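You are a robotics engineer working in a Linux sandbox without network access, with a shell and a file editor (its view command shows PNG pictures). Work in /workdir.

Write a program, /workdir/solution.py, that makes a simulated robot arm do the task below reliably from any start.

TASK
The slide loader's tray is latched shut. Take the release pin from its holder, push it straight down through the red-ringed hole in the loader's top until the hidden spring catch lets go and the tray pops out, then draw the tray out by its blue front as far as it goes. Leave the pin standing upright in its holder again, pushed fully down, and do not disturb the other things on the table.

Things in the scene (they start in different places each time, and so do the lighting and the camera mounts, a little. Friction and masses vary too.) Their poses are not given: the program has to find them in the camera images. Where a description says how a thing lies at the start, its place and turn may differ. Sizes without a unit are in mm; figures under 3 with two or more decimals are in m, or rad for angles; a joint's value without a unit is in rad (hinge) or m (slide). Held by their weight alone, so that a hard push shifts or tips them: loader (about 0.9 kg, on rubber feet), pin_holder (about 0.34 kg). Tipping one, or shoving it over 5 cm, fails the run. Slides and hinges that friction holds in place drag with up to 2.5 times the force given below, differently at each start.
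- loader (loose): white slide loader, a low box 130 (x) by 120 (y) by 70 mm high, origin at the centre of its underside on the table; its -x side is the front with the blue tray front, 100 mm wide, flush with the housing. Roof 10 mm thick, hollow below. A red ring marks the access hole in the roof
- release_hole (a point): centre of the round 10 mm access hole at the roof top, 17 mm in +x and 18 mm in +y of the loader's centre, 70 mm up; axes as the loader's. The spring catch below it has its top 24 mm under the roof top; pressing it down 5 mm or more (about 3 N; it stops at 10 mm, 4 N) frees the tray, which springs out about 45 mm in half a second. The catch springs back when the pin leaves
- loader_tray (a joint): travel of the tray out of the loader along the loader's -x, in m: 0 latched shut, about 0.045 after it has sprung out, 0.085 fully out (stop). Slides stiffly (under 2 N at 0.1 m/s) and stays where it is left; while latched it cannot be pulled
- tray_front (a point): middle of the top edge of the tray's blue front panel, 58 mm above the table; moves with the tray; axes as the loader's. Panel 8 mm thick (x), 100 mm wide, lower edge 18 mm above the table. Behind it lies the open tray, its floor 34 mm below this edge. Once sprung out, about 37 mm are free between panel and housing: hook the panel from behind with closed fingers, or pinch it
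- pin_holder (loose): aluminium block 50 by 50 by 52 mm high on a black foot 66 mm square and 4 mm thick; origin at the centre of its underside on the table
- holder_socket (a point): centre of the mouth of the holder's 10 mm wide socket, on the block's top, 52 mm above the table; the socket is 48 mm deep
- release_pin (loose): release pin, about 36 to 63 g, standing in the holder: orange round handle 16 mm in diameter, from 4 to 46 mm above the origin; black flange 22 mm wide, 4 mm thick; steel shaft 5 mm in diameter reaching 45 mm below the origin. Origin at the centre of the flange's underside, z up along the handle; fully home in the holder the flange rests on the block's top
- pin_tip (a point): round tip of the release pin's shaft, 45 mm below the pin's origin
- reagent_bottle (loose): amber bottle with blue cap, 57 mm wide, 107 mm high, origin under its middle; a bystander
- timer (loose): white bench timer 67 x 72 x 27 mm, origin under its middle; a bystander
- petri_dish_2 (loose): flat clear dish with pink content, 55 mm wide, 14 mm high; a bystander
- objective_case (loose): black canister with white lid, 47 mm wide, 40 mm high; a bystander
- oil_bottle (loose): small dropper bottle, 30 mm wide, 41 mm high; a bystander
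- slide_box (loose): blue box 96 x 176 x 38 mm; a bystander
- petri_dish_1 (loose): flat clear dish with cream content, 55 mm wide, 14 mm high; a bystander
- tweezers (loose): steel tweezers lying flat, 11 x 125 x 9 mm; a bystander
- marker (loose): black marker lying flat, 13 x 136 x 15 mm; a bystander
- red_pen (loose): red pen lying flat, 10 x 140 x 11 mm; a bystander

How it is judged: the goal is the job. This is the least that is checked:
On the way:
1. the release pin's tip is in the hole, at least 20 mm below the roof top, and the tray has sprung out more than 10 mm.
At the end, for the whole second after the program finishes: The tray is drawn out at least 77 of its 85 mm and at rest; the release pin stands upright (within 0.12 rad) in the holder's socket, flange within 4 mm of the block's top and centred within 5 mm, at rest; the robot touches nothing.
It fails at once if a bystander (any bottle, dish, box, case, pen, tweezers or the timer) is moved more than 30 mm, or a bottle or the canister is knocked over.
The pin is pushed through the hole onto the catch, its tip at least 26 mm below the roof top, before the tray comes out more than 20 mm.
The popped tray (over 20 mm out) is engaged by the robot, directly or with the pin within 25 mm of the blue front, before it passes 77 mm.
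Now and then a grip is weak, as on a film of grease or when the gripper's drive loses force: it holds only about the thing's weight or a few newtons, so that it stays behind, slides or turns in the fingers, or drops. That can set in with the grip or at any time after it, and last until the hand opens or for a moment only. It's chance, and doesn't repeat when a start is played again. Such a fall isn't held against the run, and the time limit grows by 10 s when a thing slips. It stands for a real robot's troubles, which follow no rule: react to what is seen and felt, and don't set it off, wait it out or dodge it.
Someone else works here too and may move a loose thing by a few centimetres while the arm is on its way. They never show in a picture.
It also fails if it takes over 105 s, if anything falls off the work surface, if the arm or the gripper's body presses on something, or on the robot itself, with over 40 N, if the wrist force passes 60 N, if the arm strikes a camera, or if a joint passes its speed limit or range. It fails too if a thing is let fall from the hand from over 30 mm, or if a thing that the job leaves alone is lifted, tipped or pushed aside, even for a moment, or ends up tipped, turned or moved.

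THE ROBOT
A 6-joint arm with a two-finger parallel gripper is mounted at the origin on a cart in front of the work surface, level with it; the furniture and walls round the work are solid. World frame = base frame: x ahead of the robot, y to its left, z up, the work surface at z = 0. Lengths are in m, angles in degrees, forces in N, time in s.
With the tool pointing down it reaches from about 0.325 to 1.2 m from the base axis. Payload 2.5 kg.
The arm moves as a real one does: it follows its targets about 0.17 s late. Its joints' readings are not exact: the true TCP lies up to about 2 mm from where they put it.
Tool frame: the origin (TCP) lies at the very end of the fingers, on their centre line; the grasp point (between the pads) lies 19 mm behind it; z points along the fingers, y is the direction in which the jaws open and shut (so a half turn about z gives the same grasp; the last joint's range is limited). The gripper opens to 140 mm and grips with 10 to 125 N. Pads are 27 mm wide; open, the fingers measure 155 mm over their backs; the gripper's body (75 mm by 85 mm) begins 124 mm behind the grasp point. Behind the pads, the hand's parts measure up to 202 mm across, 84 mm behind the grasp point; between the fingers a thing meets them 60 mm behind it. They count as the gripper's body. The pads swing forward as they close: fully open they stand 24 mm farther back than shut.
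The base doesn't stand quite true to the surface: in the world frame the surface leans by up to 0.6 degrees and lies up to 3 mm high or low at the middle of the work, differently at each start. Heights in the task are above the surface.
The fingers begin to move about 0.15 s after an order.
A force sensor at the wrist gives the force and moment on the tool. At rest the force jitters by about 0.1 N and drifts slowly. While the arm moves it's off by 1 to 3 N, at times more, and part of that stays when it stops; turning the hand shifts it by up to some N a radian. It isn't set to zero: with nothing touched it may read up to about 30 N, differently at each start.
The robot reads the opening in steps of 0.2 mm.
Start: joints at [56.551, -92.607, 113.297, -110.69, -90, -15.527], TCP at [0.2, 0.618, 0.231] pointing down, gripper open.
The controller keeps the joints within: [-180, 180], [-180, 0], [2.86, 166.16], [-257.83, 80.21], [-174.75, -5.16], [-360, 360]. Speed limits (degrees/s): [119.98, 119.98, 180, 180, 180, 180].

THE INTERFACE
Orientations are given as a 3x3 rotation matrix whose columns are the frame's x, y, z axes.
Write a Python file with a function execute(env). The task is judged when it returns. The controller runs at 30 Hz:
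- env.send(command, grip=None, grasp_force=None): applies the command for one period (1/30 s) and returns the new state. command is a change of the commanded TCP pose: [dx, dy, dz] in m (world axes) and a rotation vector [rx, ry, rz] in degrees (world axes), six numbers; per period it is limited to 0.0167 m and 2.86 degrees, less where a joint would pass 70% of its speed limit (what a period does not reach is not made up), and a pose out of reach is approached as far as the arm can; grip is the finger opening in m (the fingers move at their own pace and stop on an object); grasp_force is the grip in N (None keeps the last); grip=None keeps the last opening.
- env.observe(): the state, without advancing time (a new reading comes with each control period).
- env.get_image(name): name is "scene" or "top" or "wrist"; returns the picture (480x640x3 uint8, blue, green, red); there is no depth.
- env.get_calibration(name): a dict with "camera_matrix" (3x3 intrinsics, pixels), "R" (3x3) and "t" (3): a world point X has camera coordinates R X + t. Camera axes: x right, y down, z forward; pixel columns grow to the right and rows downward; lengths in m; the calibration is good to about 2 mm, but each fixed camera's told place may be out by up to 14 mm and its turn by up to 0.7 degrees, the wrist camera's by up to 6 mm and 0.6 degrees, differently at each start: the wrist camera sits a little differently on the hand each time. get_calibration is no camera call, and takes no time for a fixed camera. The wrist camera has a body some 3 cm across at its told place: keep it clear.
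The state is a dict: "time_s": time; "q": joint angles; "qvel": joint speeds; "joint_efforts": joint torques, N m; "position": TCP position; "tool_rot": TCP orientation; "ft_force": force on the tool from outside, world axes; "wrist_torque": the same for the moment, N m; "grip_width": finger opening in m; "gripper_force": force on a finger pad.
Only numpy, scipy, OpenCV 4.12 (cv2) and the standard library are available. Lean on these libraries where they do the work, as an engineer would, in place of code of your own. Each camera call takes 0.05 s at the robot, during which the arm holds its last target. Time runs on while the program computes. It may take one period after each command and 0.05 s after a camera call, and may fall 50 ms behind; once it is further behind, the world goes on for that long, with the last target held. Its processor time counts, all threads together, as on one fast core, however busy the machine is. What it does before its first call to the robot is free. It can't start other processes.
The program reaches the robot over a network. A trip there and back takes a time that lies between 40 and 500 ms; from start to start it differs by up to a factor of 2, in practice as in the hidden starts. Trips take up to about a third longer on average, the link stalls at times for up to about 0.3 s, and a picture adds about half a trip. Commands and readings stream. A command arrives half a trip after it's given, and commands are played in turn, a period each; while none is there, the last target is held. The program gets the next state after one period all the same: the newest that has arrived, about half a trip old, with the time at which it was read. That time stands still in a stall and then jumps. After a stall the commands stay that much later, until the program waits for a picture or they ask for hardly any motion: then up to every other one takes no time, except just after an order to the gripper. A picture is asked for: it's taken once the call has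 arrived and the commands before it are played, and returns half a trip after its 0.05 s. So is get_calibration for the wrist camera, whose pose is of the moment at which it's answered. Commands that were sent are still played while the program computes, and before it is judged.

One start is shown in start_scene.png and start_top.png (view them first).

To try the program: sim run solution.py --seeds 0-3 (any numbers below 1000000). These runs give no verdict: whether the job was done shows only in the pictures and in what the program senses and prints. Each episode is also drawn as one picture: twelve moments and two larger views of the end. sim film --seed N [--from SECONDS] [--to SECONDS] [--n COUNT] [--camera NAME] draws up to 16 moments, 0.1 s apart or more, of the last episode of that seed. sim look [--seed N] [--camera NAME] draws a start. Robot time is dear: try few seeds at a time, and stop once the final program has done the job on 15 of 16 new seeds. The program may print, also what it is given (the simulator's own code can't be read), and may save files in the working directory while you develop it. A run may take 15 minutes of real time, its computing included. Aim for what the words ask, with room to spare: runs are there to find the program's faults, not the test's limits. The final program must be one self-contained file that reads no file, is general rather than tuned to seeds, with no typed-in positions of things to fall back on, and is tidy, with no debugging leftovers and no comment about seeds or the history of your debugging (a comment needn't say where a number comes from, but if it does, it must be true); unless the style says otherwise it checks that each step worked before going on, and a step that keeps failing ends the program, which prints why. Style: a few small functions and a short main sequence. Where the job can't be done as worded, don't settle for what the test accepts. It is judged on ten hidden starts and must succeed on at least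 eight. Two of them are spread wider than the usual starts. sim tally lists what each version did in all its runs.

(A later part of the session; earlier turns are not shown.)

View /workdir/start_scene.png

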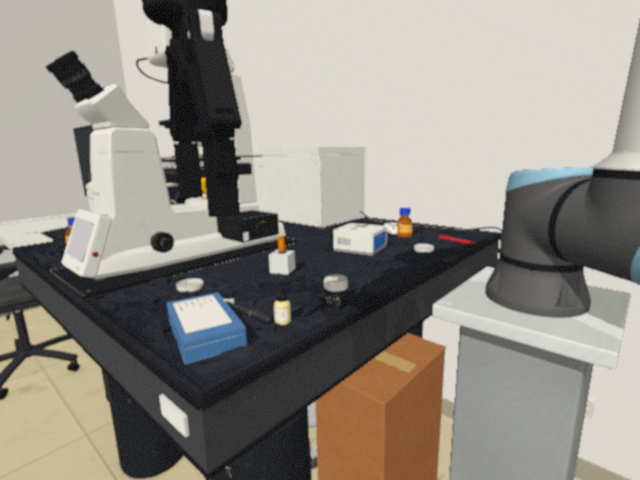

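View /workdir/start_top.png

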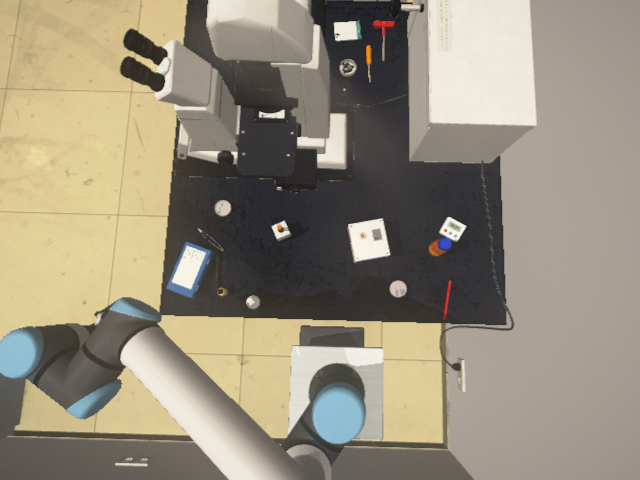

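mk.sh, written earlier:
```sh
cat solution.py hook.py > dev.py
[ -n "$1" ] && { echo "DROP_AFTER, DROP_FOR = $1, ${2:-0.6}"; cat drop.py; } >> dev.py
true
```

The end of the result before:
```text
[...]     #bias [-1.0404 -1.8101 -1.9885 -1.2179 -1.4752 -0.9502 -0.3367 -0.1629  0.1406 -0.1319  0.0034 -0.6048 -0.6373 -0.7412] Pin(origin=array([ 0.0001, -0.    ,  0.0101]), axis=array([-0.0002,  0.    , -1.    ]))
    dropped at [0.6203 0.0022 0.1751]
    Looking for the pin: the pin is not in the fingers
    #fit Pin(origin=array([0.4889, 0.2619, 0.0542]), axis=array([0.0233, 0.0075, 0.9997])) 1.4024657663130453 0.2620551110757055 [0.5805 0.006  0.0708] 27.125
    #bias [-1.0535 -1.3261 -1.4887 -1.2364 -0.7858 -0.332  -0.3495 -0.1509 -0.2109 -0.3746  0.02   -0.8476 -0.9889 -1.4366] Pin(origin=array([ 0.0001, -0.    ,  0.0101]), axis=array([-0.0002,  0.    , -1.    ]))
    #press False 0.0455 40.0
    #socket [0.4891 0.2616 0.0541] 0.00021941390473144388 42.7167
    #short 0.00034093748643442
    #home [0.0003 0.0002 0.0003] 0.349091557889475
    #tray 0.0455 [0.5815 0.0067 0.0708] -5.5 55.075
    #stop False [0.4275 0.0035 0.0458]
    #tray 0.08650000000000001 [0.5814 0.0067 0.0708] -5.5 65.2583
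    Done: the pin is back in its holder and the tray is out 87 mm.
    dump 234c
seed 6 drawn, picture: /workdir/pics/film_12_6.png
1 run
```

```bash
cd /workdir; python3 -c "
import pickle,numpy as np
np.set_printoptions(precision=4,suppress=True,linewidth=200)
V,L=pickle.load(open('d/234c.pkl','rb'))
print(L[(L[:,0]>16.3)&(L[:,0]<19)][::4][:,[0,1,2,3,7,8,9,10,11]])
V,L=pickle.load(open('d/d6f7.pkl','rb'))
print(L[(L[:,0]>46.5)&(L[:,0]<49)][::3][:,[0,1,4,3,7,8,9,10,11]])
"; sh mk.sh 2.4;  sim run dev.py --seeds 6
```

```text
[[16.5167  0.4895  0.2619  0.0635 -5.7885  9.0223  1.3324  0.0499  0.    ]
 [16.65    0.4895  0.2619  0.0635 -5.7234  8.9836  1.2954  0.0499  0.    ]
 [16.7833  0.4895  0.2619  0.0635 -5.7471  9.0167  1.2555  0.0499  0.    ]
 [16.9167  0.4895  0.2619  0.0636 -5.7165  9.0084  1.2608  0.0213  0.    ]
 [17.05    0.4896  0.2619  0.0636 -5.7591  9.2058  2.6353  0.0144 29.8469]
 [17.55    0.4895  0.2619  0.0635 -5.6934  9.1418  1.1365  0.0158  2.4731]
 [17.6833  0.4895  0.2619  0.0635 -5.7214  9.2242  1.0704  0.0158  2.472 ]
 [17.8167  0.4894  0.2618  0.064  -5.8477  9.3439  0.464   0.0158  2.4436]
 [17.95    0.4893  0.2618  0.0699 -5.8981  8.7237  0.0133  0.0158  2.1603]
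 [18.0833  0.4894  0.2618  0.0846 -5.611   8.5894  0.4489  0.0158  1.4515]
 [18.2167  0.4896  0.2619  0.1065 -5.3672  8.7177 -0.0654  0.0027  0.    ]
 [18.35    0.4899  0.2619  0.131  -6.3344  8.6657  1.5121  0.      0.    ]
 [18.4833  0.49    0.262   0.1531 -5.6677  8.78    1.9071  0.      0.    ]
 [18.6167  0.4899  0.262   0.168  -5.2896  9.1229  1.7093  0.      0.    ]
 [18.75    0.4898  0.2619  0.1736 -5.6099  9.3025  1.4933  0.      0.    ]
 [18.8833  0.4909  0.2592  0.1748 -6.6697 10.0123  1.2033  0.      0.    ]]
[[46.5167  0.5197  0.5112  0.0462 -6.6745  0.3349 -3.1381 -0.      0.7916]
 [46.6167  0.5167  0.5082  0.0462 -6.7985  0.0826 -2.9486 -0.      0.7917]
 [46.7167  0.5137  0.5064  0.0462 -6.9206  0.7737 -2.8327 -0.      0.791 ]
 [46.8167  0.5108  0.5064  0.0462 -6.4102  0.8533 -2.9793 -0.      0.792 ]
 [46.9167  0.5083  0.5064  0.0462 -7.1695  0.7221 -2.701  -0.      0.7115]
 [47.0167  0.5072  0.5064  0.0463 -6.8677  0.0944 -2.4137 -0.      0.6413]
 [47.1167  0.5068  0.5064  0.0462 -7.2453  0.0188 -2.3191 -0.      0.6172]
 [47.2167  0.5067  0.5058  0.0462 -7.0814 -0.0005 -2.4373 -0.      0.6094]
 [47.3167  0.5067  0.5052  0.0463 -7.1565 -0.0662 -2.2867 -0.      0.6154]
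 [47.4167  0.5063  0.505   0.0462 -7.0737  0.0397 -2.45   -0.      0.6333]
 [47.5167  0.5059  0.5046  0.0462 -7.3456  0.0225 -2.4088 -0.      0.6338]
 [47.6167  0.5055  0.5042  0.0463 -7.1737  0.0318 -2.2729 -0.      0.6283]
 [47.7167  0.5052  0.5038  0.0463 -7.1452 -0.012  -2.4611 -0.      0.6325]
 [47.8167  0.5047  0.5034  0.0463 -6.9479  0.098  -2.2782 -0.      0.6315]
 [47.9167  0.5044  0.503   0.0463 -6.9643  0.3354 -2.013  -0.      0.6295]
 [48.0167  0.504   0.5045  0.0463 -5.2681 -1.3952 -4.1754 -0.      1.6848]
 [48.1167  0.5037  0.5082  0.0463 -5.3525 -1.6854 -4.1004 -0.      1.7368]
 [48.2167  0.5037  0.5101  0.0462 -8.9229 -0.6017 -2.5622 -0.      0.    ]
 [48.3167  0.5056  0.5101  0.0461 -9.0134 -1.0966 -2.937  -0.      0.    ]
 [48.4167  0.5084  0.5101  0.0461 -7.8362 -0.682  -2.3696 -0.      0.    ]
 [48.5167  0.5096  0.5101  0.0461 -8.2503 -0.6944 -2.7513 -0.      0.    ]
 [48.6167  0.51    0.5101  0.0461 -8.7356 -0.6054 -2.6468 -0.      0.    ]
 [48.7167  0.5101  0.5101  0.0461 -8.7173 -0.6687 -2.7624 -0.      0.    ]
 [48.8167  0.51    0.5101  0.0464 -8.6626 -0.5963 -3.2102 -0.      0.    ]
 [48.9167  0.5099  0.5101  0.0499 -8.3051 -0.3664 -3.7627 -0.      0.    ]]
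seed 6: stopped at 26.23 s: the arm or the gripper's body pressed on something with over 40 N (gripper body on microscope_c30) (26.23 s, 0.05 s of it while the program computed)
  peaks (forces smoothed over 0.04 s; joint_speed as a share of its limit): {'wrist_N': 40.97, 'joint_speed': 0.48}
  printed:
    #fit Pin(origin=array([0.4889, 0.2616, 0.0539]), axis=array([0.019 , 0.0068, 0.9998])) 1.1566646190579777 0.28749249069078053 [0.5805 0.006  0.0708] 14.7083
    #bias [-1.0526 -1.825  -2.0052 -1.2354 -1.4924 -0.832  -1.0573 -0.1554  0.1503 -0.1208  0.0151 -0.5934 -0.627  -0.7328] Pin(origin=array([ 0.0001, -0.    ,  0.0101]), axis=array([-0.0003, -0.    , -1.    ]))
    dropped at [0.5974 0.0477 0.1751]
    Looking for the pin: the pin is not in the fingers
    ^^^^^^^^^^^^^^^^^^^
      File "/workdir/dev.py", line 872, in _s2
        _step2(self, *a, **k); self.opening = want
        ~~~~~~^^^^^^^^^^^^^^^
      File "/workdir/dev.py", line 852, in _s
        _step(self, *a, **k); s = self.state
        ~~~~~^^^^^^^^^^^^^^^
      File "/workdir/dev.py", line 132, in step
        self.state = self.env.send([*shift, *change.as_rotvec(degrees=True)], self.opening, GRIP_FORCE)
                     ~~~~~~~~~~~~~^^^^^^^^^^^^^^^^^^^^^^^^^^^^^^^^^^^^^^^^^^^^^^^^^^^^^^^^^^^^^^^^^^^^^
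    Over: ended
    
    dump 234c
seed 6 drawn, picture: /workdir/pics/film_13_6.png
1 run
```

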